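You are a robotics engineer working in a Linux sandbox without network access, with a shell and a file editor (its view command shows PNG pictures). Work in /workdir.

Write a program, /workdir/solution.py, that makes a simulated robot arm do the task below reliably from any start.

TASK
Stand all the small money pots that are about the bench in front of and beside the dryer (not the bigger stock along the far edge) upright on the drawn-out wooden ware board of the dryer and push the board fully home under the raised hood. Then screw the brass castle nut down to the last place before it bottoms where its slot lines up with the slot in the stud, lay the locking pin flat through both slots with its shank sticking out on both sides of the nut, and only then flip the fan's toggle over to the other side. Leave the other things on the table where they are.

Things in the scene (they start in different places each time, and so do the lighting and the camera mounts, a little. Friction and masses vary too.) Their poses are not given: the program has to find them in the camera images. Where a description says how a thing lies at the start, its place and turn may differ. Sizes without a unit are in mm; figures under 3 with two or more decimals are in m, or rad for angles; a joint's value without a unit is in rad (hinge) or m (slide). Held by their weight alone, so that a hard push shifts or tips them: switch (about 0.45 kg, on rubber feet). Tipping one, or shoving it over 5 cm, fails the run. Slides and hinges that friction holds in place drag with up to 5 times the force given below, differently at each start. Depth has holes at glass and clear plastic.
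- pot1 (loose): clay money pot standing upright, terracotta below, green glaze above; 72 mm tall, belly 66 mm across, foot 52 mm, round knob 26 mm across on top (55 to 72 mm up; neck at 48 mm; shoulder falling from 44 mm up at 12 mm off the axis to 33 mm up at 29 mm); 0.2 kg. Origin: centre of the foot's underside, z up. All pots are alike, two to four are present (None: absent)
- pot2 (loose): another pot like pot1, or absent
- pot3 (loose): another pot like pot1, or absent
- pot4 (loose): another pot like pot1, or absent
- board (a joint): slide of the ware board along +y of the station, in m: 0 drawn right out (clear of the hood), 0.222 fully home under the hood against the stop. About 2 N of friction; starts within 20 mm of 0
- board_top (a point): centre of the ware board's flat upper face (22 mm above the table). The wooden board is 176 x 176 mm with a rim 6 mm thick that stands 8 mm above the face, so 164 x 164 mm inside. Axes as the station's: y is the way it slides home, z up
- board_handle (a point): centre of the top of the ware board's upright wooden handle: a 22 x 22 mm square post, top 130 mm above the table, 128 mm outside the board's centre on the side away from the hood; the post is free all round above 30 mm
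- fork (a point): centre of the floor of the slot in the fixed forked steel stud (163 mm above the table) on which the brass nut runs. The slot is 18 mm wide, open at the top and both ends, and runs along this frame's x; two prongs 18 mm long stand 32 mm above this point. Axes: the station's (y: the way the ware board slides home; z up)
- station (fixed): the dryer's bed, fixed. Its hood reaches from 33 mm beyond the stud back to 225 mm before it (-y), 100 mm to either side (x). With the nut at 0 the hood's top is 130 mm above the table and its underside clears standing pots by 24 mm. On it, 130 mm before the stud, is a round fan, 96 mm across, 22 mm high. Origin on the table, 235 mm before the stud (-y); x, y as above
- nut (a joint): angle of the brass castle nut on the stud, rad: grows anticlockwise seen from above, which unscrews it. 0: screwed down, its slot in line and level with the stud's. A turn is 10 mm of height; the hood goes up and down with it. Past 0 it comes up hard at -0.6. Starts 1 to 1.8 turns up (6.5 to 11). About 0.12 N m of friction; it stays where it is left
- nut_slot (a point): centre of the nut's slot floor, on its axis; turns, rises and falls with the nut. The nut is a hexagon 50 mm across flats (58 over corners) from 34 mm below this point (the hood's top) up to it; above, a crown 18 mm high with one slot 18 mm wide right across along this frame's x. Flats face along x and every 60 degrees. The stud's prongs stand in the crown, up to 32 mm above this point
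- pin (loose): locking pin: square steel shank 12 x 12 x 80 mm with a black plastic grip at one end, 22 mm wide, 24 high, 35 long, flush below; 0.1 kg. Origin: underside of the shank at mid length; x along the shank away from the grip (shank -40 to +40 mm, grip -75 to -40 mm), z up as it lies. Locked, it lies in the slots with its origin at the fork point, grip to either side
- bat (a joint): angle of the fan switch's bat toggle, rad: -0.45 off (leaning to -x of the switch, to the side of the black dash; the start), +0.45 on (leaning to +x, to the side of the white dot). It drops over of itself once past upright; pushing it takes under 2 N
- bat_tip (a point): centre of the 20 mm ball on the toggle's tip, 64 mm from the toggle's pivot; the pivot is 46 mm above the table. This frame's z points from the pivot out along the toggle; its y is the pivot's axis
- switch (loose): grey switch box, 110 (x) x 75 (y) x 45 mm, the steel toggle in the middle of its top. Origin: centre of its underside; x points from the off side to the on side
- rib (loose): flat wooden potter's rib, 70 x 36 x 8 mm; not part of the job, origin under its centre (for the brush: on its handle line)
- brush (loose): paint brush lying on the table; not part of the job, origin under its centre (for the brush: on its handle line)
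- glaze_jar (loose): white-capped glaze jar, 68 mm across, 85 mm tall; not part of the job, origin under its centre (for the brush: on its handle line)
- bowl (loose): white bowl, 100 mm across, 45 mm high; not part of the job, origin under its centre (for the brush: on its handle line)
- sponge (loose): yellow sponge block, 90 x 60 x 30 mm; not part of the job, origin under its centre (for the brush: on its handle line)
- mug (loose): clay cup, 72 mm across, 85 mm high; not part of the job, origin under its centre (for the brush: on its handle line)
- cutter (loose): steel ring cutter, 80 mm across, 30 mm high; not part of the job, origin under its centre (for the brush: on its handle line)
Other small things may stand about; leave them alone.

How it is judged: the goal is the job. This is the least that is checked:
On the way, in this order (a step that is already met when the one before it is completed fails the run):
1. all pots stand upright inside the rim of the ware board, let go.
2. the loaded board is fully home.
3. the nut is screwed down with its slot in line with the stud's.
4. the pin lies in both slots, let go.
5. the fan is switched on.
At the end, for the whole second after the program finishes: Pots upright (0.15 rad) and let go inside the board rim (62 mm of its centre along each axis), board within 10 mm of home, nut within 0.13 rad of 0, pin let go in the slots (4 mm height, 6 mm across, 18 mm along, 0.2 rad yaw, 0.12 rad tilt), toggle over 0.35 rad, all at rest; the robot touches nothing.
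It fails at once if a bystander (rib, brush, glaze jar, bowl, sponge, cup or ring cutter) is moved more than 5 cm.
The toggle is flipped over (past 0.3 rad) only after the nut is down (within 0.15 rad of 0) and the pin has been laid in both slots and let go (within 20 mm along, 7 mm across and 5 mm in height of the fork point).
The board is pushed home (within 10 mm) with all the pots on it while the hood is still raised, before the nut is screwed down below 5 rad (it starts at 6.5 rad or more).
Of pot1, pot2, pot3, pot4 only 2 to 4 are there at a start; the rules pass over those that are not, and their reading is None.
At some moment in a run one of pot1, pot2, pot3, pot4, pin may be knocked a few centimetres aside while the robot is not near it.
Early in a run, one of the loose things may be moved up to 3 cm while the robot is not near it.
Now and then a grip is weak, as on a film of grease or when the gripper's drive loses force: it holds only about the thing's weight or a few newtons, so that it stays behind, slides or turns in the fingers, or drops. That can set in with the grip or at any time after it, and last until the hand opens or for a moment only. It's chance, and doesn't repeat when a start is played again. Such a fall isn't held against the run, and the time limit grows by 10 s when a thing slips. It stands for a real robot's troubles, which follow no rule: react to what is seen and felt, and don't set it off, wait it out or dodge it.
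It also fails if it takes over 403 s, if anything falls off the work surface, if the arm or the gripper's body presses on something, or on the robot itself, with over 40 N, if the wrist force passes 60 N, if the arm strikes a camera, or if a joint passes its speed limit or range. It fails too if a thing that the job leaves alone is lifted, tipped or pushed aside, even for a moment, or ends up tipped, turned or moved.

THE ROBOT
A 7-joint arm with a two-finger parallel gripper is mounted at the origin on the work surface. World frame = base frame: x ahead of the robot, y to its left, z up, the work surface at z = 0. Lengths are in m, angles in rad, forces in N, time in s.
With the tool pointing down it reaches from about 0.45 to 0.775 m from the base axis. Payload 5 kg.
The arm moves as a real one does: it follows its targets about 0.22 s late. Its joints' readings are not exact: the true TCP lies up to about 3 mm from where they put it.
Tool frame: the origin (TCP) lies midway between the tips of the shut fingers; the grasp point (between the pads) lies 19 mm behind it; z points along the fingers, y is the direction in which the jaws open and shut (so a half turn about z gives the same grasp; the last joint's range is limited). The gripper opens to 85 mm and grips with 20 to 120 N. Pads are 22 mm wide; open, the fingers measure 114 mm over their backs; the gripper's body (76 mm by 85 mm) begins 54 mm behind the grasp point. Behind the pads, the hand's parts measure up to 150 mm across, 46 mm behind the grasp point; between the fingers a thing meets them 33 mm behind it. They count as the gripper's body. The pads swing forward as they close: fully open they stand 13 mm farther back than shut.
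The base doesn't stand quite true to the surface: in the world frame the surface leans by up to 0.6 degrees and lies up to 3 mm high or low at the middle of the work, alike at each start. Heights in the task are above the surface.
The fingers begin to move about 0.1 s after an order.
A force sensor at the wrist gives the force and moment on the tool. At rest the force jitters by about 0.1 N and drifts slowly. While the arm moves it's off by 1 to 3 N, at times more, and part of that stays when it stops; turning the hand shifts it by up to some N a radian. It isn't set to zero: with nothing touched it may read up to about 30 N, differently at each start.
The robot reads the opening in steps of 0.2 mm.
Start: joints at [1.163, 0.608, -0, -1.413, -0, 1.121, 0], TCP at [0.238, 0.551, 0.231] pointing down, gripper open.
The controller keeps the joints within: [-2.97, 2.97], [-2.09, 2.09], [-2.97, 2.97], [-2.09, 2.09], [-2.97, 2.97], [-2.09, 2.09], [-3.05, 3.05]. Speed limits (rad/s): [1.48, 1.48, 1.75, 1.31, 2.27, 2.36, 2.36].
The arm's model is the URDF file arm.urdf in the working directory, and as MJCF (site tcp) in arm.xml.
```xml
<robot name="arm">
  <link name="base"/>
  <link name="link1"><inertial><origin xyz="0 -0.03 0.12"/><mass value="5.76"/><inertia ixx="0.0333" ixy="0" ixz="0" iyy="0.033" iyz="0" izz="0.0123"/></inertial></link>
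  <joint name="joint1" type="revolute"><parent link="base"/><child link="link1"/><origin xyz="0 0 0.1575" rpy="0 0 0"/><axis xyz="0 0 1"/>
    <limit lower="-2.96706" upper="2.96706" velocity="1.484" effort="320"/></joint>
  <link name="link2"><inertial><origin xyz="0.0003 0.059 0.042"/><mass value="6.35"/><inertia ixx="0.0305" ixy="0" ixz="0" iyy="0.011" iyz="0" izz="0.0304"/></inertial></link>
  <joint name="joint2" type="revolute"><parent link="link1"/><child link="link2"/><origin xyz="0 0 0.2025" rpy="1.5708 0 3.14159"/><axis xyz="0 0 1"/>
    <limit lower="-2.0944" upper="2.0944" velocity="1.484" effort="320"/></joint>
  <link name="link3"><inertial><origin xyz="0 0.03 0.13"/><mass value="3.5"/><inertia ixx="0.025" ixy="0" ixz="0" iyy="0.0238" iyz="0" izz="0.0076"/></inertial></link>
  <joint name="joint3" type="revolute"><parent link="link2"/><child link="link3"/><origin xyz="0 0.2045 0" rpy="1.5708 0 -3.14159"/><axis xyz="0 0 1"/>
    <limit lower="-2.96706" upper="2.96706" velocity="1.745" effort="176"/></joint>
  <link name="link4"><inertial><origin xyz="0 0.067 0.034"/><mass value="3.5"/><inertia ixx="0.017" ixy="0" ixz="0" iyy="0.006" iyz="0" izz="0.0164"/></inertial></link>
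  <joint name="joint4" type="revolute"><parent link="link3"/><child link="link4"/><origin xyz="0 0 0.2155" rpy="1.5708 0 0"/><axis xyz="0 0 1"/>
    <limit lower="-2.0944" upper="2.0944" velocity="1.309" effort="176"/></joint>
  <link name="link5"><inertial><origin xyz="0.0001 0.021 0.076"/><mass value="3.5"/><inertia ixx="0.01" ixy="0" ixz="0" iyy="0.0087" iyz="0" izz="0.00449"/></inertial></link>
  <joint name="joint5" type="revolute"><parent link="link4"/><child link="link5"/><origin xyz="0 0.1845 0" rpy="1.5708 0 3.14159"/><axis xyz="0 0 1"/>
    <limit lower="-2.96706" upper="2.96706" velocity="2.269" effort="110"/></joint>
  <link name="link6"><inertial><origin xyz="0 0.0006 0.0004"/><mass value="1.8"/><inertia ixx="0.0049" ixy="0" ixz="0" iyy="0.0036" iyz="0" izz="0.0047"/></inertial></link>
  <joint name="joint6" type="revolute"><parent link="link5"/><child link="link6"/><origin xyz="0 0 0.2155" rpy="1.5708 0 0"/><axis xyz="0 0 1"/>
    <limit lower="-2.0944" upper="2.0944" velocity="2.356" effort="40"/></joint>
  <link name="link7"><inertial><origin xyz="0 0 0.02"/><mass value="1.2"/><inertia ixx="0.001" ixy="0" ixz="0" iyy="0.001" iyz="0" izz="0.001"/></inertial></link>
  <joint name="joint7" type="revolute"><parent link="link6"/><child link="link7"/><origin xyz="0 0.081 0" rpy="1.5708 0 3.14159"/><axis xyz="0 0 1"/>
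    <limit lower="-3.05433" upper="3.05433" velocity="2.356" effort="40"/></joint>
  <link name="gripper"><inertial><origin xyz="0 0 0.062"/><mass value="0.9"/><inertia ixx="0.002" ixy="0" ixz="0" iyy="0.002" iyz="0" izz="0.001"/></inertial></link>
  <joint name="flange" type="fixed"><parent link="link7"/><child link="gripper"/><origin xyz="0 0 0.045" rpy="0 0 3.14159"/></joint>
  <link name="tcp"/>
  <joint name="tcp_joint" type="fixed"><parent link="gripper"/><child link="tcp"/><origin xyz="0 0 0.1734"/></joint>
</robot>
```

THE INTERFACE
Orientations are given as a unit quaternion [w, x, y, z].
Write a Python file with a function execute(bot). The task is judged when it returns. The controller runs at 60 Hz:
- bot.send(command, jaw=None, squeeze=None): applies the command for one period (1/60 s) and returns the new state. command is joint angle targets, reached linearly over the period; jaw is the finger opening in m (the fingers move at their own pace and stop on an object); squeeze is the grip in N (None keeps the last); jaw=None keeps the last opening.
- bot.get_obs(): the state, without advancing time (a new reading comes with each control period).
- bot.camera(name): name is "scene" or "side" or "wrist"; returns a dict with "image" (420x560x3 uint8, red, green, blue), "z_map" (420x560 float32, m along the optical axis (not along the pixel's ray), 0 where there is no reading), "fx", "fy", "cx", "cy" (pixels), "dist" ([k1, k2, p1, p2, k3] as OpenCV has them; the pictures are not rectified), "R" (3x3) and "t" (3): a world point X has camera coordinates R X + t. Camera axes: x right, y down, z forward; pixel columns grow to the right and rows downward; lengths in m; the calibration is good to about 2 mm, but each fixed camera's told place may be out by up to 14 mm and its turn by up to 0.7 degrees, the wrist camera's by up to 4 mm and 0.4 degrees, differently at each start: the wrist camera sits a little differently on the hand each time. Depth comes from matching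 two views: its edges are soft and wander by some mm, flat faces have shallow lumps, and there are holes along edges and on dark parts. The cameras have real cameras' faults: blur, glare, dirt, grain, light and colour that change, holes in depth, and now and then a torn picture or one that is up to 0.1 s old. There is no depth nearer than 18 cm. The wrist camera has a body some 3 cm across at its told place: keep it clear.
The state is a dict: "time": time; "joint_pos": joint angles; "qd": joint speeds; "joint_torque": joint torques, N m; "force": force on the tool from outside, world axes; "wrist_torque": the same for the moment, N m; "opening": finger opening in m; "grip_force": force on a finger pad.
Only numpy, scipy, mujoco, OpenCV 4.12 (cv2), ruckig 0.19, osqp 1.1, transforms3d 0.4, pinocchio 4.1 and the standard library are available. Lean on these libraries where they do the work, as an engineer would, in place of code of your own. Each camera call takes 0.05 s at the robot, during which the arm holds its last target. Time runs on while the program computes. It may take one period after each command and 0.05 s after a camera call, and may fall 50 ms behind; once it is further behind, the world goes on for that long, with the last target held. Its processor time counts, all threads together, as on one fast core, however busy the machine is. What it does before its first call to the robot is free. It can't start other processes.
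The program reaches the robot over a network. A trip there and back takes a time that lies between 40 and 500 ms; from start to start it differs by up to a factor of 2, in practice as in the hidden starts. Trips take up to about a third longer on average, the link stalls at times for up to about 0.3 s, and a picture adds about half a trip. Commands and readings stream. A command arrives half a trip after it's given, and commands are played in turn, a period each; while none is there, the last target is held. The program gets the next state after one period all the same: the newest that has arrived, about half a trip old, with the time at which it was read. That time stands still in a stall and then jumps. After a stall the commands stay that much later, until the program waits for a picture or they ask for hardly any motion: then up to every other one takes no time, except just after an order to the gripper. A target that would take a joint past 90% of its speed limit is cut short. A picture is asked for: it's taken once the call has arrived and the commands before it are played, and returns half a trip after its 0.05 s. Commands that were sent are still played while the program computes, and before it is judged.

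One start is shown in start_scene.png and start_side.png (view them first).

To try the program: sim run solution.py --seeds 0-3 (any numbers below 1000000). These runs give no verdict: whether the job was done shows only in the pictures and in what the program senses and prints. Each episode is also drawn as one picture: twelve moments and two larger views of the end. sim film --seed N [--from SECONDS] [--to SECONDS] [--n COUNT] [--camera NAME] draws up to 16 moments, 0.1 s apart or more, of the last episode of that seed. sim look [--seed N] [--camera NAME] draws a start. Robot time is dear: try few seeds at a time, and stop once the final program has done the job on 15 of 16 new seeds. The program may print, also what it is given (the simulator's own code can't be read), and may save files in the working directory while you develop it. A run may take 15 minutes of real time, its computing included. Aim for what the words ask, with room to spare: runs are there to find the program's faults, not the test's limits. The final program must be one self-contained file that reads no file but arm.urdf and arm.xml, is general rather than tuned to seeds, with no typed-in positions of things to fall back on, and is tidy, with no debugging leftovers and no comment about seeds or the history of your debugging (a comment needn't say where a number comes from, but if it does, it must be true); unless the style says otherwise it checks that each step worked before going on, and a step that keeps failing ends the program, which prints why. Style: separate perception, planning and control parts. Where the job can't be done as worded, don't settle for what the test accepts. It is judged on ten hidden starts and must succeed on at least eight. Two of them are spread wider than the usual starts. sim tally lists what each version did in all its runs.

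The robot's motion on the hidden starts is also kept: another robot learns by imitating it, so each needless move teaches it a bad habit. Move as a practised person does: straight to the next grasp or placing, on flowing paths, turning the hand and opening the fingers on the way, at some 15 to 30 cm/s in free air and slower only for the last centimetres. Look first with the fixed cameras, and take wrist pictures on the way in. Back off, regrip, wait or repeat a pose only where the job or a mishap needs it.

View /workdir/start_scene.png

View /workdir/start_side.png

```bash
cd /workdir; ls -la; cat arm.xml; sim --help; sim run --help; sim look --help; sim film --help; nproc; free -g; python3 -V; pip list 2>/dev/null
```

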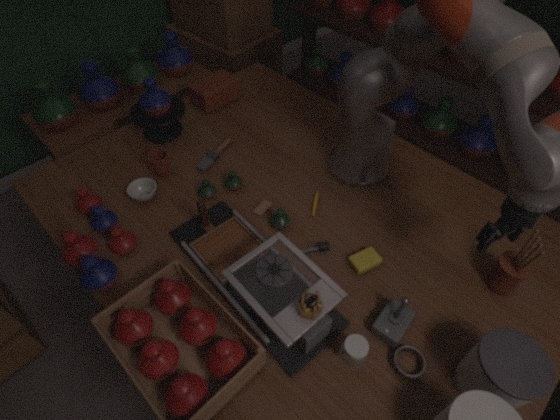

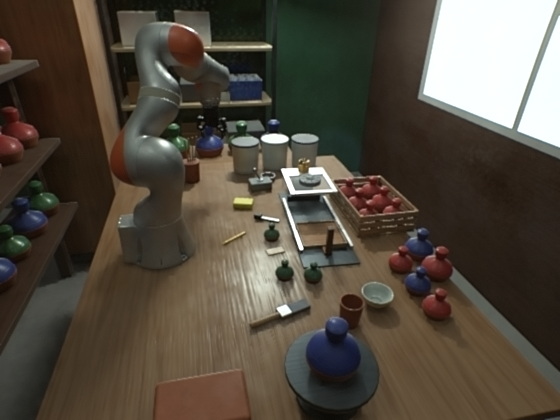

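```text
total 708
drwxr-xr-x  3 agent agent   4096 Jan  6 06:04 .
drwxr-xr-x 23 root  root    4096 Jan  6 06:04 ..
-rw-r--r--  1 agent agent   3293 Jan  1  1970 arm.urdf
-rw-r--r--  1 agent agent   2247 Jan  1  1970 arm.xml
drwxr-xr-x  2 agent agent   4096 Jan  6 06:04 pics
-rw-r--r--  1 agent agent 419408 Jan  1  1970 start_scene.png
-rw-r--r--  1 agent agent 280674 Jan  1  1970 start_side.png
<mujoco model="arm">
  <compiler angle="radian" eulerseq="XYZ"/>
  <worldbody>
    <body name="link1" pos="0 0 0.1575" euler="0 0 0">
      <joint name="joint1" axis="0 0 1" range="-2.96706 2.96706" armature="6.59"/>
      <inertial pos="0 -0.03 0.12" mass="5.76" fullinertia="0.0333 0.033 0.0123 0 0 0"/>
      <body name="link2" pos="0 0 0.2025" euler="1.5708 0 3.14159">
        <joint name="joint2" axis="0 0 1" range="-2.0944 2.0944" armature="6.58"/>
        <inertial pos="0.0003 0.059 0.042" mass="6.35" fullinertia="0.0305 0.011 0.0304 0 0 0"/>
        <body name="link3" pos="0 0.2045 0" euler="1.5708 0 -3.14159">
          <joint name="joint3" axis="0 0 1" range="-2.96706 2.96706" armature="3.12"/>
          <inertial pos="0 0.03 0.13" mass="3.5" fullinertia="0.025 0.0238 0.0076 0 0 0"/>
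          <body name="link4" pos="0 0 0.2155" euler="1.5708 0 0">
            <joint name="joint4" axis="0 0 1" range="-2.0944 2.0944" armature="3.12"/>
            <inertial pos="0 0.067 0.034" mass="3.5" fullinertia="0.017 0.006 0.0164 0 0 0"/>
            <body name="link5" pos="0 0.1845 0" euler="1.5708 0 3.14159">
              <joint name="joint5" axis="0 0 1" range="-2.96706 2.96706" armature="1.76"/>
              <inertial pos="0.0001 0.021 0.076" mass="3.5" fullinertia="0.01 0.0087 0.00449 0 0 0"/>
              <body name="link6" pos="0 0 0.2155" euler="1.5708 0 0">
                <joint name="joint6" axis="0 0 1" range="-2.0944 2.0944" armature="0.512"/>
                <inertial pos="0 0.0006 0.0004" mass="1.8" fullinertia="0.0049 0.0036 0.0047 0 0 0"/>
                <body name="link7" pos="0 0.081 0" euler="1.5708 0 3.14159">
                  <joint name="joint7" axis="0 0 1" range="-3.05433 3.05433" armature="0.504"/>
                  <inertial pos="0 0 0.02" mass="1.2" fullinertia="0.001 0.001 0.001 0 0 0"/>
                  <body name="gripper" pos="0 0 0.045" euler="0 0 3.14159">
                    <inertial pos="0 0 0.062" mass="0.9" diaginertia="0.002 0.002 0.001"/>
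                    <site name="tcp" pos="0 0 0.1734"/>
                  </body>
                </body>
              </body>
            </body>
          </body>
        </body>
      </body>
    </body>
  </worldbody>
</mujoco>usage: sim [-h] {run,look,film,tally} ...

positional arguments:
  {run,look,film,tally}

options:
  -h, --help            show this help message and exit
usage: sim run [-h] [--seeds SEEDS] [--film] program

positional arguments:
  program

options:
  -h, --help     show this help message and exit
  --seeds SEEDS
  --film
usage: sim look [-h] [--seed SEED] [--camera CAMERA]

options:
  -h, --help       show this help message and exit
  --seed SEED
  --camera CAMERA
usage: sim film [-h] [--seed SEED] [--from START] [--to STOP] [--n N]
                [--camera CAMERA]

options:
  -h, --help       show this help message and exit
  --seed SEED
  --from START
  --to STOP
  --n N
  --camera CAMERA
4
               total        used        free      shared  buff/cache   available
Mem:               7           0           6           0           0           7
Swap:              0           0           0
Python 3.13.15
```

```bash
cd /workdir; sim look --seed 1; sim look --seed 2 --camera wrist; sim tally; ls pics; python3 -c "import cv2,mujoco,ruckig,pinocchio,scipy;print('ok')"; python3 -c "import matplotlib"; cat > grab.py <<'E'
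import numpy as np, pickle, time, os
def execute(bot):
    o=bot.get_obs(); print(o)
    d={'obs':o}
    for n in ['scene','side','wrist','scene','side']:
        t=bot.get_obs()['time']
        c=bot.camera(n); d.setdefault(n,[]).append(c)
        print(n,t,bot.get_obs()['time'],{k:v for k,v in c.items() if k not in('image','z_map')})
    q=np.array(o['joint_pos'])
    ts=[]
    for i in range(30): ts.append(bot.send(q)['time'])
    print(np.round(ts,3))
    os.makedirs('data',exist_ok=True)
    pickle.dump(d,open('data/g_%d.pkl'%int(time.time()*1000),'wb'))
E
time sim run grab.py --seeds 0-1; ls data pics
```

```text
picture: /workdir/pics/look_1.png
picture: /workdir/pics/look_2.png
no runs yet
look_1.png
look_2.png
ok
seed 0: ran (3.2 s)
  peaks (forces smoothed over 0.04 s; joint_speed as a share of its limit): {'wrist_N': 0.03, 'joint_speed': 0.0}
  printed:
    {'time': 0.0, 'joint_pos': array([ 1.16299614e+00,  6.07798003e-01,  7.35734786e-06, -1.41319825e+00,
            8.12059174e-08,  1.12058841e+00,  7.32940227e-06]), 'qd': array([-0.00264471, -0.00081125, -0.00187895,  0.00031794,  0.0008717 ,
            0.00436489,  0.00042561]), 'joint_torque': array([-3.71595773e-01, -5.85497704e+01, -6.56215165e-01,  2.37928396e+01,
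           -6.50839085e-01,  7.95766074e-03,  9.91227687e-03]), 'force': array([  5.67911628,  11.06382275, -18.54137933]), 'wrist_torque': array([ 0.25756759, -0.33245988, -0.12090983]), 'grip_force': 0.0, 'opening': 0.085324}
    scene 0.0 0.1917 {'fx': 376.075, 'fy': 375.90000000000003, 'cx': 280.375, 'cy': 209.85, 'dist': array([-0.028 ,  0.0185,  0.    ,  0.    ,  0.    ]), 'R': array([[-0.7105266 ,  0.70335648,  0.02101461],
           [ 0.54247986,  0.56654242, -0.62027839],
           [-0.44818249, -0.42932429, -0.78410019]]), 't': array([ 0.31205153, -0.18001426,  1.43714251])}
    side 0.1917 0.4583 {'fx': 373.2633333333334, 'fy': 373.2633333333334, 'cx': 279.5, 'cy': 209.5, 'dist': array([-0.05,  0.06,  0.  ,  0.  ,  0.  ]), 'R': array([[ 0.9680976 , -0.249428  , -0.02393127],
           [-0.14021978, -0.46011462, -0.87671714],
           [ 0.20766668,  0.8521034 , -0.4804106 ]]), 't': array([-0.44236379,  0.16965158,  1.44259792])}
    wrist 0.4583 0.7167 {'fx': 370.06666666666666, 'fy': 370.06666666666666, 'cx': 279.15, 'cy': 204.13333333333333, 'dist': array([0.0232, 0.    , 0.    , 0.    , 0.    ]), 'R': array([[ 9.17954479e-01, -3.96685739e-01, -1.26605633e-06],
           [-3.82636294e-01, -8.85444066e-01,  2.63776937e-01],
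           [-1.04637670e-01, -2.42134736e-01, -9.64583707e-01]]), 't': array([0.00901352, 0.54447378, 0.53708147])}
    scene 0.7167 0.975 {'fx': 376.075, 'fy': 375.90000000000003, 'cx': 280.375, 'cy': 209.85, 'dist': array([-0.028 ,  0.0185,  0.    ,  0.    ,  0.    ]), 'R': array([[-0.7105266 ,  0.70335648,  0.02101461],
           [ 0.54247986,  0.56654242, -0.62027839],
           [-0.44818249, -0.42932429, -0.78410019]]), 't': array([ 0.31205153, -0.18001426,  1.43714251])}
    side 0.975 1.25 {'fx': 373.2633333333334, 'fy': 373.2633333333334, 'cx': 279.5, 'cy': 209.5, 'dist': array([-0.05,  0.06,  0.  ,  0.  ,  0.  ]), 'R': array([[ 0.9680976 , -0.249428  , -0.02393127],
           [-0.14021978, -0.46011462, -0.87671714],
           [ 0.20766668,  0.8521034 , -0.4804106 ]]), 't': array([-0.44236379,  0.16965158,  1.44259792])}
    [1.267 1.283 1.3   1.317 1.333 1.35  1.358 1.383 1.4   1.408 1.425 1.442
     1.467 1.483 1.5   1.517 1.533 1.542 1.567 1.583 1.6   1.617 1.633 1.65
     1.667 1.683 1.7   1.7   1.725 1.75 ]
seed 1: ran (3.28 s)
  peaks (forces smoothed over 0.04 s; joint_speed as a share of its limit): {'wrist_N': 0.03, 'joint_speed': 0.0}
  printed:
    {'time': 0.0, 'joint_pos': array([ 1.16300081e+00,  6.07802287e-01,  8.38327234e-07, -1.41320290e+00,
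            1.40169776e-06,  1.12060078e+00, -1.91010964e-06]), 'qd': array([-0.00228459,  0.00010334,  0.00281961,  0.00244844,  0.00118084,
            0.00249555,  0.00113116]), 'joint_torque': array([-3.70147709e-01, -5.85389955e+01, -6.51035246e-01,  2.38056659e+01,
           -6.41240882e-01,  1.20960025e-02,  9.74356988e-03]), 'force': array([  1.68863017, -10.44154294,  -4.77828752]), 'wrist_torque': array([-0.11097613,  0.03723138, -0.13270967]), 'grip_force': 0.0, 'opening': 0.085324}
    scene 0.0 0.2083 {'fx': 376.075, 'fy': 375.90000000000003, 'cx': 280.375, 'cy': 209.85, 'dist': array([-0.028 ,  0.0185,  0.    ,  0.    ,  0.    ]), 'R': array([[-0.74043079,  0.67212054, -0.00402783],
           [ 0.53561833,  0.58641388, -0.60764444],
           [-0.40604834, -0.45207603, -0.79419897]]), 't': array([ 0.35695012, -0.20724168,  1.41798069])}
    side 0.2083 0.4917 {'fx': 373.2633333333334, 'fy': 373.2633333333334, 'cx': 279.5, 'cy': 209.5, 'dist': array([-0.05,  0.06,  0.  ,  0.  ,  0.  ]), 'R': array([[ 0.97413048, -0.22555193, -0.01400477],
           [-0.11926006, -0.46045162, -0.87963705],
           [ 0.19195532,  0.85855147, -0.4754393 ]]), 't': array([-0.4384799 ,  0.16599909,  1.44711589])}
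    wrist 0.4917 0.7667 {'fx': 370.06666666666666, 'fy': 370.06666666666666, 'cx': 279.15, 'cy': 204.13333333333333, 'dist': array([0.0232, 0.    , 0.    , 0.    , 0.    ]), 'R': array([[ 9.17954413e-01, -3.96685891e-01, -1.23188697e-06],
           [-3.82636442e-01, -8.85443984e-01,  2.63776998e-01],
           [-1.04637704e-01, -2.42134788e-01, -9.64583690e-01]]), 't': array([0.00901148, 0.54447232, 0.53708618])}
    scene 0.7667 1.0417 {'fx': 376.075, 'fy': 375.90000000000003, 'cx': 280.375, 'cy': 209.85, 'dist': array([-0.028 ,  0.0185,  0.    ,  0.    ,  0.    ]), 'R': array([[-0.74043079,  0.67212054, -0.00402783],
           [ 0.53561833,  0.58641388, -0.60764444],
           [-0.40604834, -0.45207603, -0.79419897]]), 't': array([ 0.35695012, -0.20724168,  1.41798069])}
    side 1.0417 1.3167 {'fx': 373.2633333333334, 'fy': 373.2633333333334, 'cx': 279.5, 'cy': 209.5, 'dist': array([-0.05,  0.06,  0.  ,  0.  ,  0.  ]), 'R': array([[ 0.97413048, -0.22555193, -0.01400477],
           [-0.11926006, -0.46045162, -0.87963705],
           [ 0.19195532,  0.85855147, -0.4754393 ]]), 't': array([-0.4384799 ,  0.16599909,  1.44711589])}
    [1.333 1.342 1.367 1.383 1.392 1.408 1.433 1.45  1.467 1.483 1.5   1.517
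     1.533 1.55  1.567 1.583 1.6   1.617 1.633 1.65  1.667 1.683 1.7   1.717
     1.733 1.75  1.767 1.783 1.8   1.817]
seed 0 drawn, picture: /workdir/pics/film_2_0.png
seed 1 drawn, picture: /workdir/pics/film_2_1.png
2 run
data:
g_1799215513695.pkl
g_1799215515141.pkl

pics:
film_2_0.png
film_2_1.png
look_1.png
look_2.png
Traceback (most recent call last):
  File "<string>", line 1, in <module>
    import matplotlib
ModuleNotFoundError: No module named 'matplotlib'

real	0m7.561s
user	0m0.033s
sys	0m0.000s
```

View /workdir/pics/look_1.png

View /workdir/pics/look_2.png

View /workdir/pics/film_2_0.png

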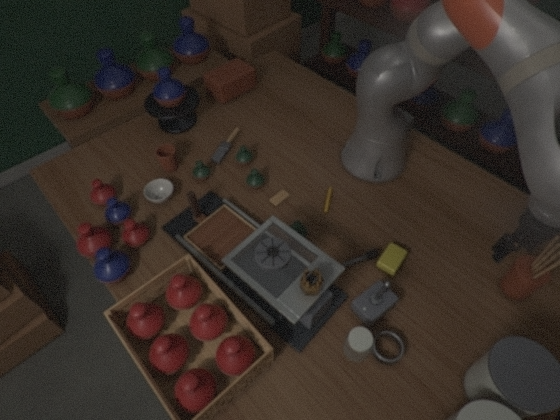

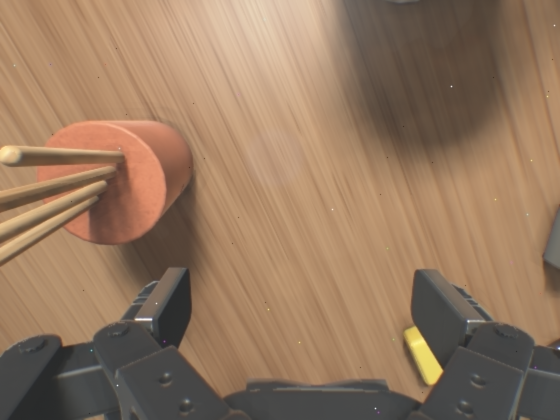

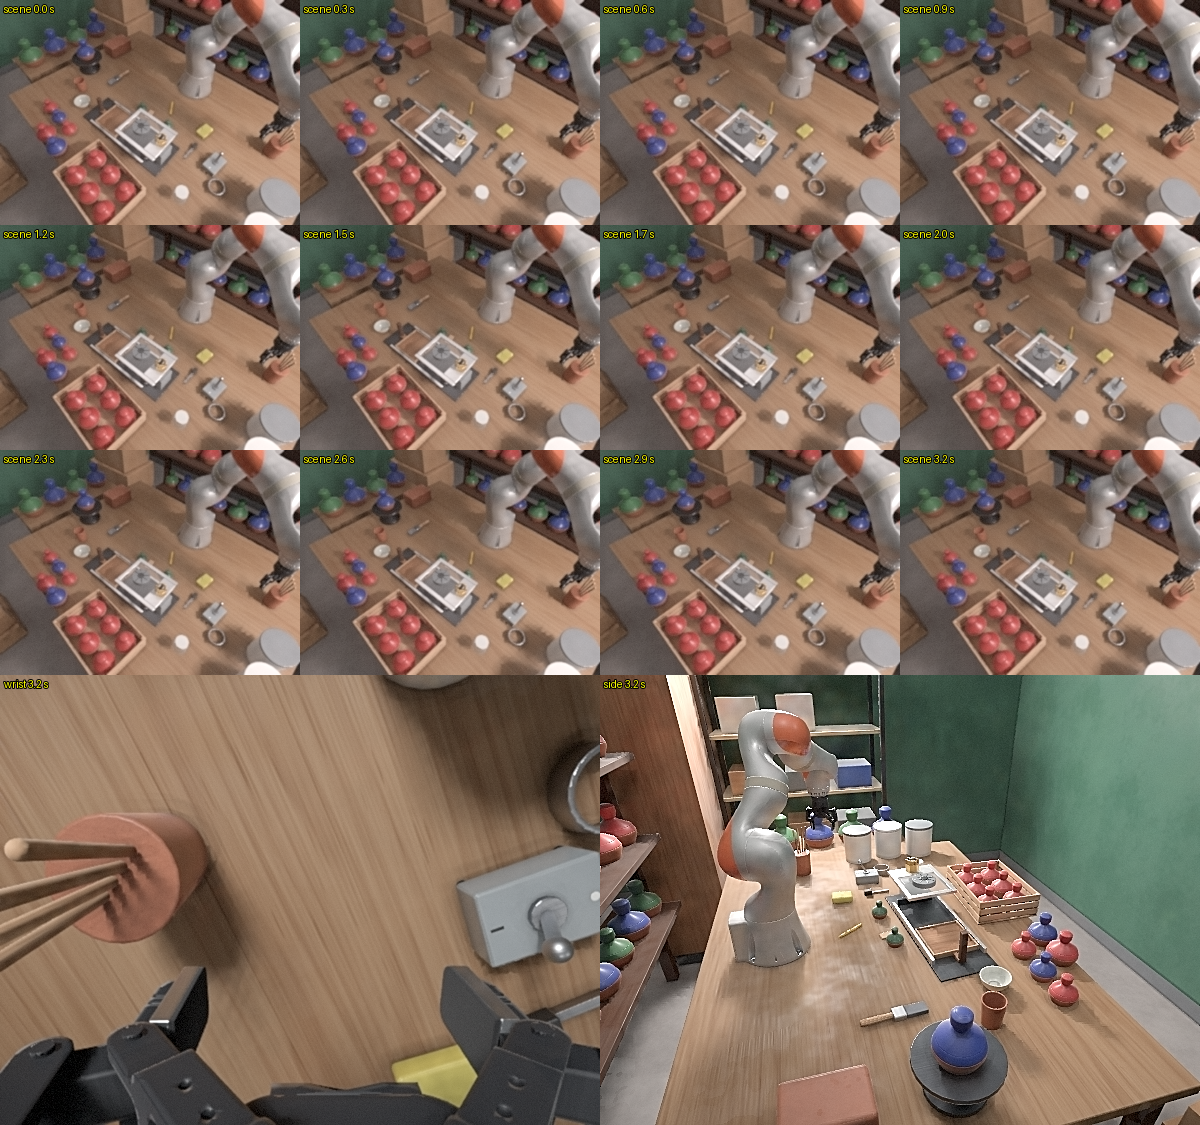

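```bash
cd /workdir; cat > util.py <<'E'
import numpy as np, cv2, pickle, glob
def cloud(c):
    K=np.array([[c['fx'],0,c['cx']],[0,c['fy'],c['cy']],[0,0,1]])
    h,w=c['z_map'].shape
    u,v=np.meshgrid(np.arange(w),np.arange(h))
    n=cv2.undistortPoints(np.stack([u,v],-1).reshape(-1,1,2).astype(np.float32),K,np.array(c['dist'])).reshape(h,w,2)
    P=np.dstack([n,np.ones((h,w))])*c['z_map'][...,None]
    return (P-c['t'])@c['R'], c['z_map']>0
def ortho(c,x0=0.1,x1=1.0,y0=-0.6,y1=0.7,res=0.002):
    P,ok=cloud(c); P=P[ok]; col=c['image'][ok]
    m=P[:,2]<0.3;P=P[m];col=col[m]
    o=np.argsort(P[:,2]);P=P[o];col=col[o]
    H=int((x1-x0)/res);W=int((y1-y0)/res)
    im=np.zeros((H,W,3),np.uint8);hm=np.full((H,W),-1.)
    i=((P[:,0]-x0)/res).astype(int);j=((P[:,1]-y0)/res).astype(int)
    for di,dj in[(1,1),(0,1),(1,0),(0,0)]:
        m=(i+di>=0)&(i+di<H)&(j+dj>=0)&(j+dj<W)
        im[i[m]+di,j[m]+dj]=col[m];hm[i[m]+di,j[m]+dj]=P[m,2]
    return im,hm
def jet(h,a,b):
    o=cv2.applyColorMap(np.clip((h-a)/(b-a)*255,0,255).astype(np.uint8),cv2.COLORMAP_TURBO); o[h<-0.5]=0; return o
def bright(im):
    return np.clip(255*(im/np.percentile(im,98))**0.7,0,255).astype(np.uint8)
E
cat > v1.py <<'E'
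from util import *
f=sorted(glob.glob('data/g_*'))[1]
d=pickle.load(open(f,'rb'))
rows=[];r2=[]
for n in['scene','side']:
    c=d[n][0]; im,hm=ortho(c)
    rows.append(np.hstack([bright(im)[...,::-1],jet(hm,-0.02,0.2)]))
    P,ok=cloud(c); z=P[...,2].copy(); z[~ok]=-1
    r2.append(cv2.resize(np.hstack([bright(c['image'])[...,::-1],jet(z,-0.02,0.2)]),None,fx=1.6,fy=1.6,interpolation=cv2.INTER_NEAREST))
    print(-c['R'].T@c['t'])
cv2.imwrite('o.png',np.vstack(rows));cv2.imwrite('o2.png',np.vstack(r2))
E
python3 v1.py
```

View /workdir/o.png

View /workdir/o2.png

```text
[0.96347714 0.49950244 1.00864711]
[ 0.15246031 -1.26152134  0.83118945]
```

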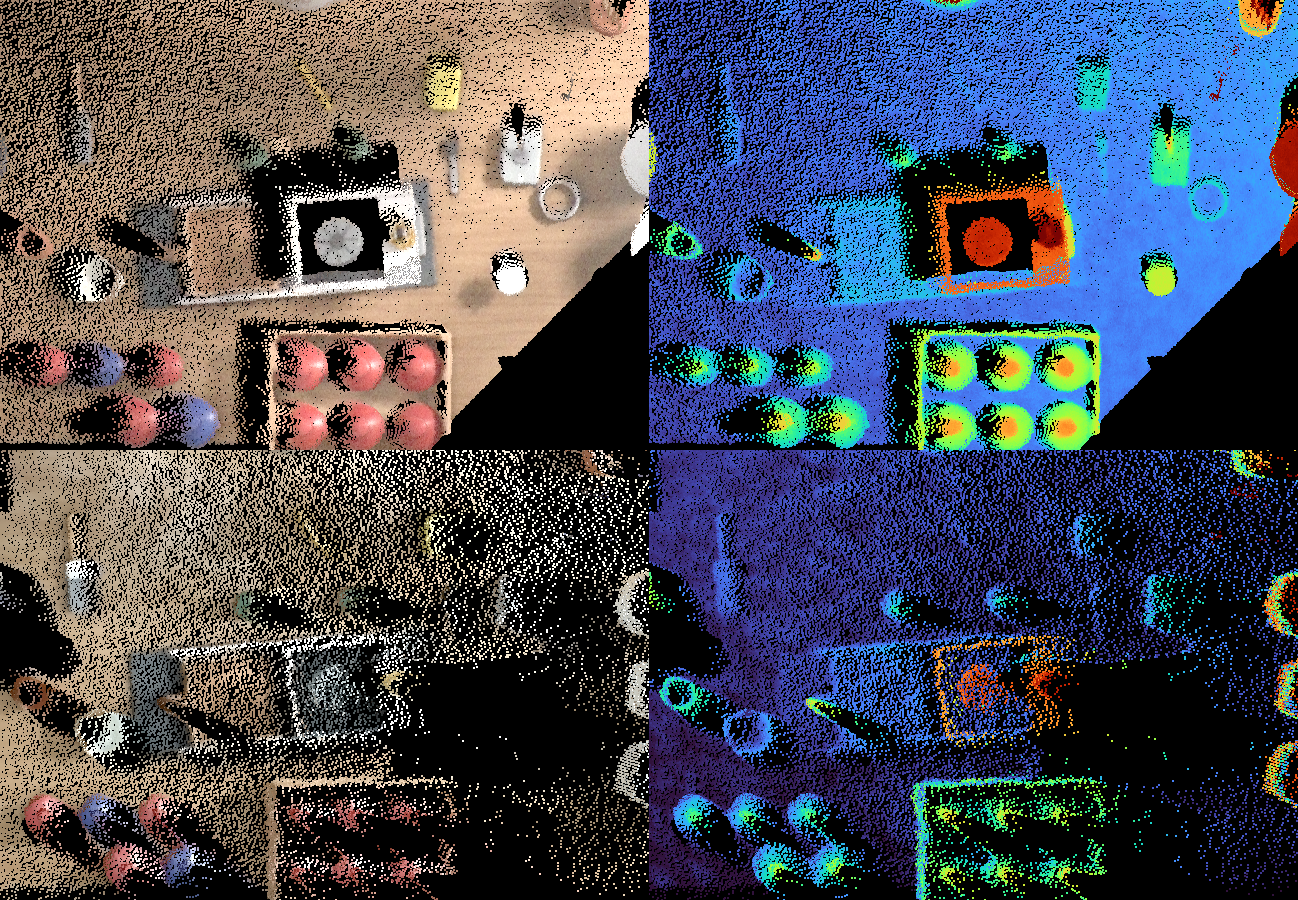

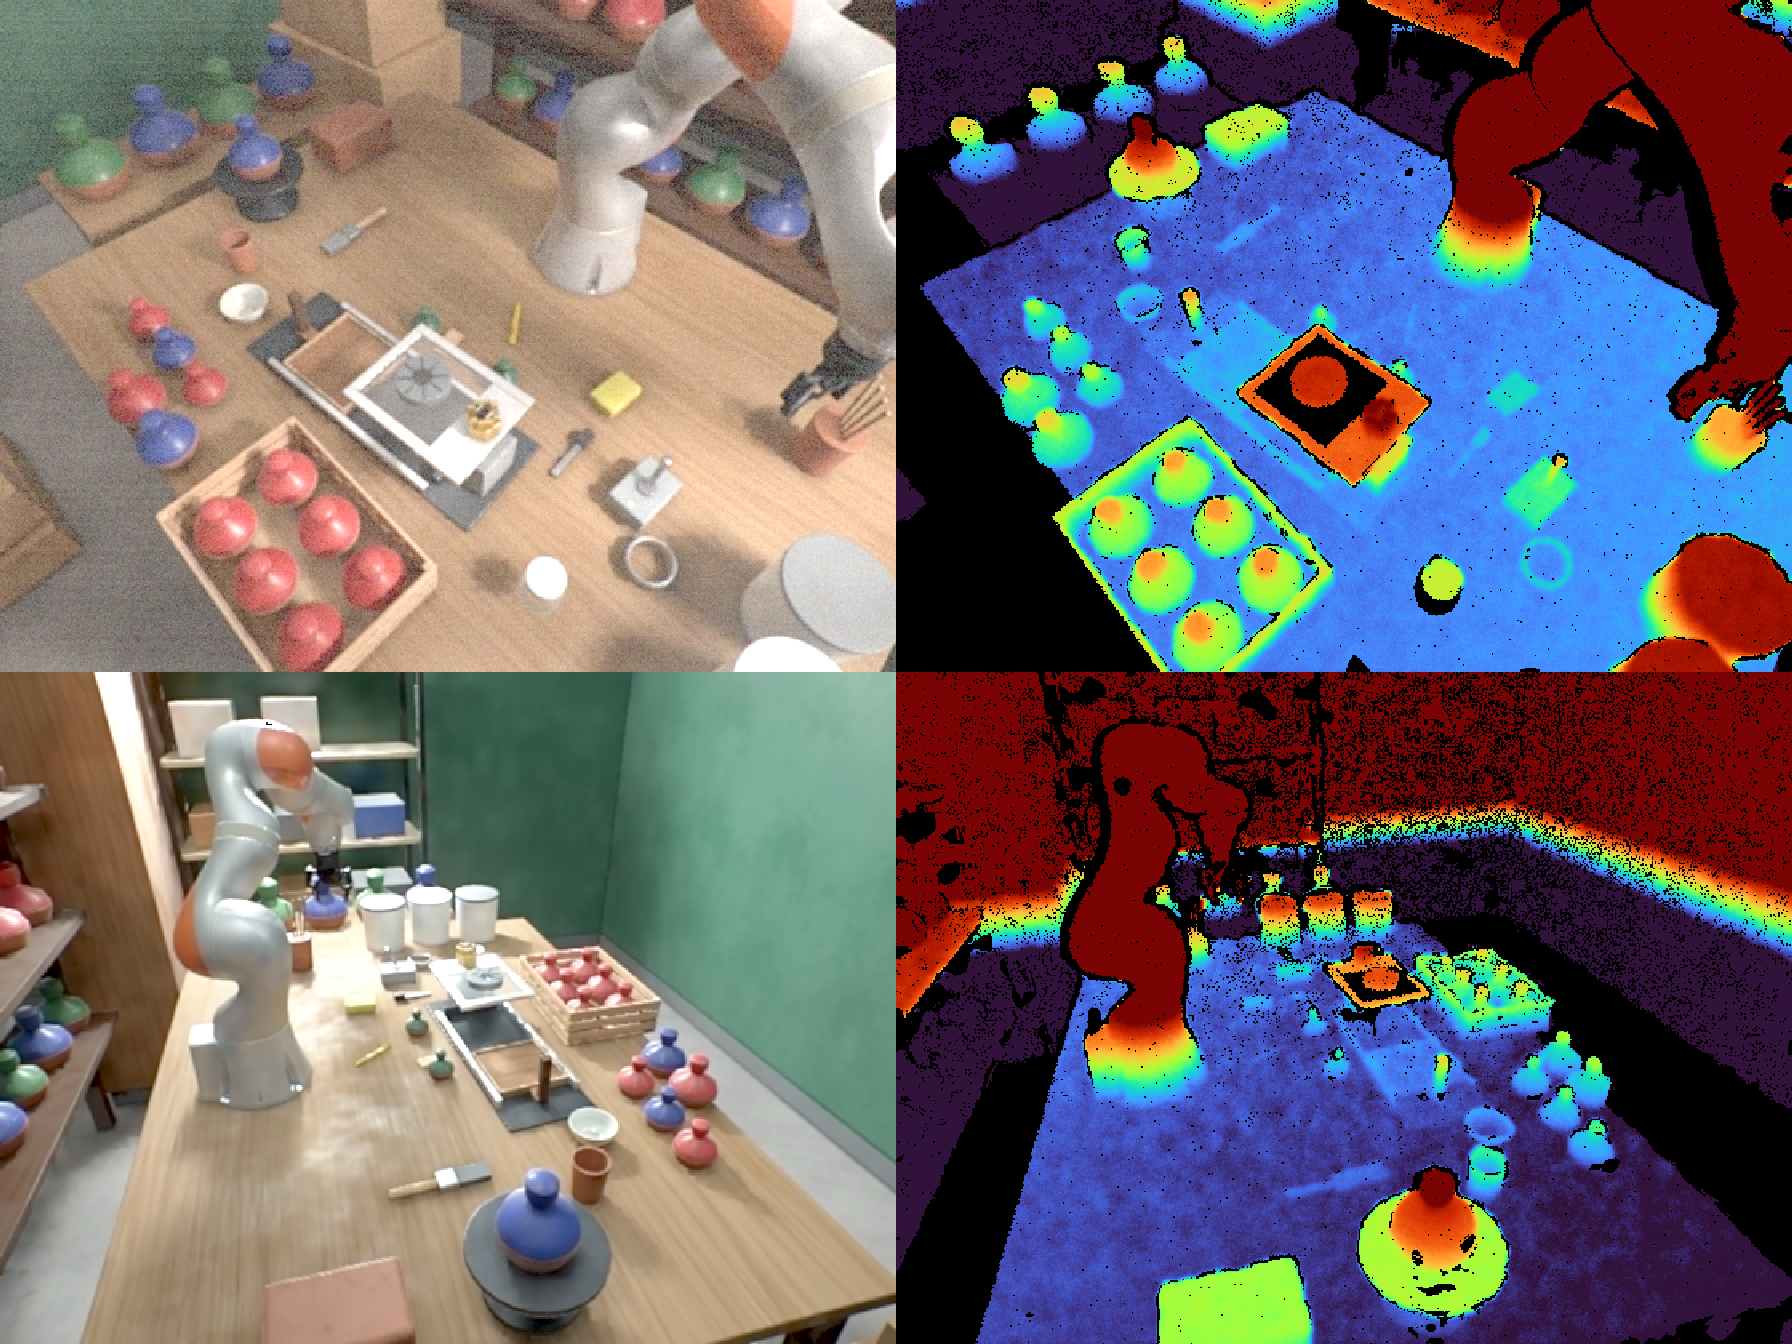

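```bash
cd /workdir; rm data/*; cat > grab.py <<'E'
import numpy as np, pickle, time, os
def execute(bot):
    d={'obs':bot.get_obs()}
    for n in ['scene','side','wrist']:
        d[n]=[bot.camera(n)]
    f='data/g_%d.pkl'%(time.time_ns()%10**12)
    pickle.dump(d,open(f,'wb')); print(f, bot.get_obs()['time'])
E
sim run grab.py --seeds 0-15 > g.log; python3 - <<'E'
import re,os
t=open('/workdir/g.log').read()
for s,f,tt in re.findall(r'seed (\d+): ran.*?(data/g_\d+.pkl) ([\d.]+)',t,re.S):
    os.rename(f,'data/s_%03d.pkl'%int(s)); print(s,tt,end='; ')
E
cat > v1.py <<'E'
from util import *
ims=[]
for f in sorted(glob.glob('data/s_*')):
    d=pickle.load(open(f,'rb'))
    im,hm=ortho(d['scene'][0],0.2,0.9,-0.6,0.6,0.003)
    im2,hm2=ortho(d['side'][0],0.2,0.9,-0.6,0.6,0.003)
    im=bright(im);im2=bright(im2); im[hm<-.5]=im2[hm<-.5]
    im=np.ascontiguousarray(im[...,::-1])
    for r in(0.45,0.775): cv2.circle(im,(200,-67),int(r/0.003),(0,255,255),1)
    cv2.putText(im,f[7:10],(2,14),0,0.5,(255,255,255))
    ims.append(im)
cv2.imwrite('o.png',cv2.resize(np.vstack([np.hstack(ims[i:i+4]) for i in range(0,16,4)]),None,fx=1.2,fy=1.2))
import mujoco
m=mujoco.MjModel.from_xml_path('arm.xml');dd=mujoco.MjData(m);dd.qpos[:]=d['obs']['joint_pos'];mujoco.mj_forward(m,dd)
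R=dd.site_xmat[0].reshape(3,3);p=dd.site_xpos[0];c=d['wrist'][0]
print(R,p,R.T@(-c['R'].T@c['t']-p),R.T@c['R'].T)
E
python3 v1.py
```

View /workdir/o.png

```text
0 0.7167; 1 0.7667; 2 0.6833; 3 1.1417; 4 1.05; 5 1.1; 6 0.7083; 7 1.1167; 8 0.8667; 9 0.9167; 10 0.9083; 11 0.725; 12 0.6667; 13 0.7083; 14 1.0167; 15 0.9083; [[ 3.96591769e-01  9.17995081e-01 -3.59870535e-06]
 [ 9.17995081e-01 -3.96591769e-01 -6.77317956e-06]
 [-7.64496244e-06 -6.17406551e-07 -1.00000000e+00]] [0.23795172 0.55078503 0.23131991] [ 0.06686627 -0.00894462 -0.14312413] [[-1.02609328e-04 -9.64585731e-01 -2.63769514e-01]
 [ 9.99999995e-01 -9.88269196e-05 -2.76085384e-05]
 [ 5.63273700e-07 -2.63769515e-01  9.64585736e-01]]
```

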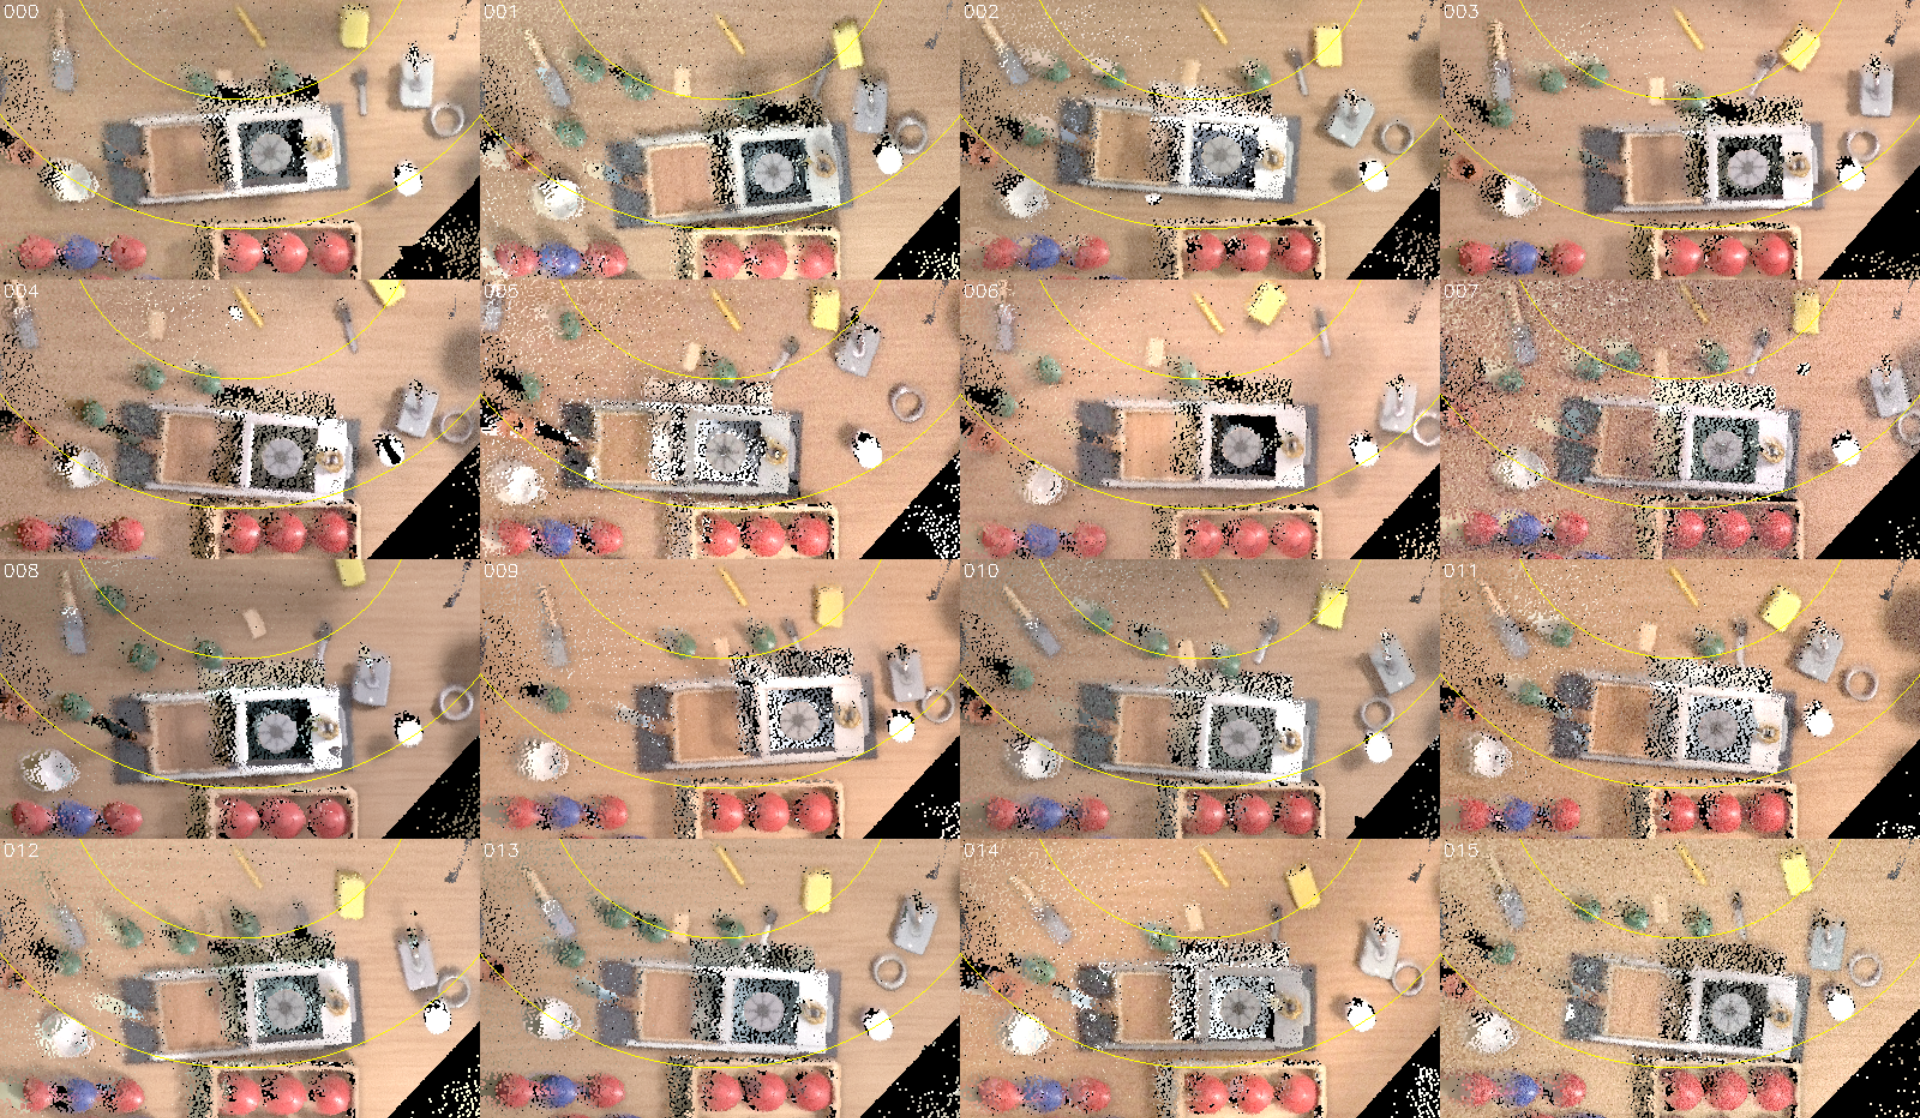

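```bash
cd /workdir; cat >> util.py <<'E'
def level(c):
    P,ok=cloud(c)
    r=np.hypot(P[...,0],P[...,1])
    m=ok&(r>0.2)&(r<0.8)&(P[...,0]>0.1)&(abs(P[...,2])<0.05)
    Q=P[m][::5];A=np.c_[Q[:,:2],np.ones(len(Q))];w=np.ones(len(Q),bool)
    for tol in(0.02,0.01,0.006,0.004,0.004):
        k=np.linalg.lstsq(A[w],Q[w,2],rcond=None)[0];w=abs(A@k-Q[:,2])<tol
    n=np.array([-k[0],-k[1],1]);n/=np.linalg.norm(n)
    from scipy.spatial.transform import Rotation as Ro
    Rm=Ro.from_rotvec(np.cross(n,[0,0,1])).as_matrix();C=-c['R'].T@c['t']
    P=(P-C)@Rm.T+C
    dz=np.median(P[m][::5][w,2]);P[...,2]-=dz
    return P,ok,k,dz
E
cat > v2.py <<'E'
from util import *
ims=[]
for f in sorted(glob.glob('data/s_*'))[:16]:
    d=pickle.load(open(f,'rb'))
    out=np.zeros((200,400,3),np.uint8)
    for ci,n in enumerate(['scene','side']):
        c=d[n][0];P,ok,k,dz=level(c)
        im=cv2.GaussianBlur(c['image'].astype(np.float32),(0,0),1)+4
        tab=np.median(im[ok&(abs(P[...,2])<0.004)&(P[...,0]>0.2)&(P[...,0]<.7)],0)
        print(f,n,k.round(4),round(dz,4),tab,end=' | ')
        g=(im[...,1]/im[...,0]>1.08)&(im[...,1]/im[...,2]>1.03)&ok
        for m,col in((ok&(P[...,2]>0.012)&(P[...,2]<.25),(60,60,60)),(ok&(P[...,2]>0.12)&(P[...,2]<.25),(150,150,150)),(g&(P[...,2]>0.015)&(P[...,2]<.09),(0,255,0) if ci==0 else (255,0,255))):
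            Q=P[m];i=((Q[:,0]-.2)/.003).astype(int);j=((Q[:,1]+.6)/.003).astype(int);v=(i>=0)&(i<200)&(j>=0)&(j<400)
            out[i[v],j[v]]=np.maximum(col,0) if col[0]!=60 else np.maximum(out[i[v],j[v]],col)
    print()
    ims.append(out)
cv2.imwrite('o.png',cv2.resize(np.vstack([np.hstack(ims[i:i+4]) for i in range(0,16,4)]),None,fx=1.2,fy=1.2))
E
python3 v2.py
```

View /workdir/o.png

```text
data/s_000.pkl scene [-0.006   0.0172  0.0149] 0.0177 [99.45122  77.98651  61.711967] | data/s_000.pkl side [ 0.0011  0.0148 -0.002 ] -0.0205 [158.66385 133.2448  100.96951] | 
data/s_001.pkl scene [ 0.0049  0.0134 -0.0072] 0.0044 [68.54334  54.127098 42.500313] | data/s_001.pkl side [ 0.0069  0.0072 -0.0066] -0.0147 [203.5898  180.32426 139.51576] | 
data/s_002.pkl scene [-0.003   0.0182 -0.0104] -0.0033 [89.34062  69.990036 52.79936 ] | data/s_002.pkl side [ 0.02    0.0134 -0.0021] -0.0156 [191.08746 161.57559 138.70706] | 
data/s_003.pkl scene [ 0.0045  0.0045 -0.0072] -0.0006 [106.82088  79.8842   63.08649] | data/s_003.pkl side [ 0.0064  0.0005 -0.0111] -0.0107 [164.27994  133.7448    98.811066] | 
data/s_004.pkl scene [-0.0056  0.0074  0.0131] 0.0114 [79.18721  61.33594  49.628742] | data/s_004.pkl side [ 0.0046  0.0146 -0.0002] -0.0179 [149.66237  115.771515  85.000015] | 
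data/s_005.pkl scene [-0.0051  0.0034  0.0084] 0.0051 [77.59191  56.891144 44.99096 ] | data/s_005.pkl side [0.0119 0.0158 0.0097] -0.0085 [248.15323 212.05862 180.36563] | 
data/s_006.pkl scene [0.004  0.011  0.0026] 0.0123 [110.09212  80.7287   64.78087] | data/s_006.pkl side [0.0124 0.0079 0.0016] -0.0063 [176.33627 145.73558 117.28104] | 
data/s_007.pkl scene [-0.0058  0.0114  0.0055] 0.0058 [49.604046 36.81411  31.130447] | data/s_007.pkl side [ 0.0097  0.011  -0.0016] -0.0141 [205.94745 182.14595 146.83685] | 
data/s_008.pkl scene [ 0.0087  0.0004 -0.0051] 0.0034 [110.88933  85.12055  69.86038] | data/s_008.pkl side [ 0.0044  0.0036 -0.0058] -0.0096 [70.23425  60.560555 46.063873] | 
data/s_009.pkl scene [ 0.0051  0.0171 -0.0051] 0.0085 [108.352585  78.17421   59.66536 ] | data/s_009.pkl side [-0.0017  0.0189 -0.0073] -0.0309 [187.29266 161.22937 139.15654] | 
data/s_010.pkl scene [ 0.0058  0.0145 -0.0055] 0.0077 [78.828735 61.51441  49.74299 ] | data/s_010.pkl side [0.0052 0.016  0.0082] -0.0107 [113.31499 102.49708  89.72675] | 
data/s_011.pkl scene [-0.0052  0.0029  0.0027] -0.0008 [67.89351 49.41187 36.7974 ] | data/s_011.pkl side [0.0072 0.0121 0.0096] -0.0046 [185.48102 157.2221  124.92355] | 
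data/s_012.pkl scene [ 0.0095  0.0015 -0.0106] -0.0007 [107.13872   82.312744  65.655685] | data/s_012.pkl side [ 0.0083  0.0085 -0.0019] -0.0111 [154.96793 145.5181  113.00301] | 
data/s_013.pkl scene [ 0.0045  0.0042 -0.0046] 0.0017 [104.09415   80.024796  62.951664] | data/s_013.pkl side [-0.0032  0.0113  0.009 ] -0.006 [125.18009 115.67796  93.39089] | 
data/s_014.pkl scene [ 0.0029  0.02   -0.0077] 0.0059 [94.42037  68.7489   50.751213] | data/s_014.pkl side [ 0.0144  0.008  -0.0074] -0.0155 [217.67122 188.20937 159.50192] | 
data/s_015.pkl scene [ 0.0003  0.0157 -0.0151] -0.0069 [54.81502  43.41922  32.997143] | data/s_015.pkl side [-0.0013  0.0105 -0.0032] -0.0167 [176.6608  145.97185 108.59757] |
```

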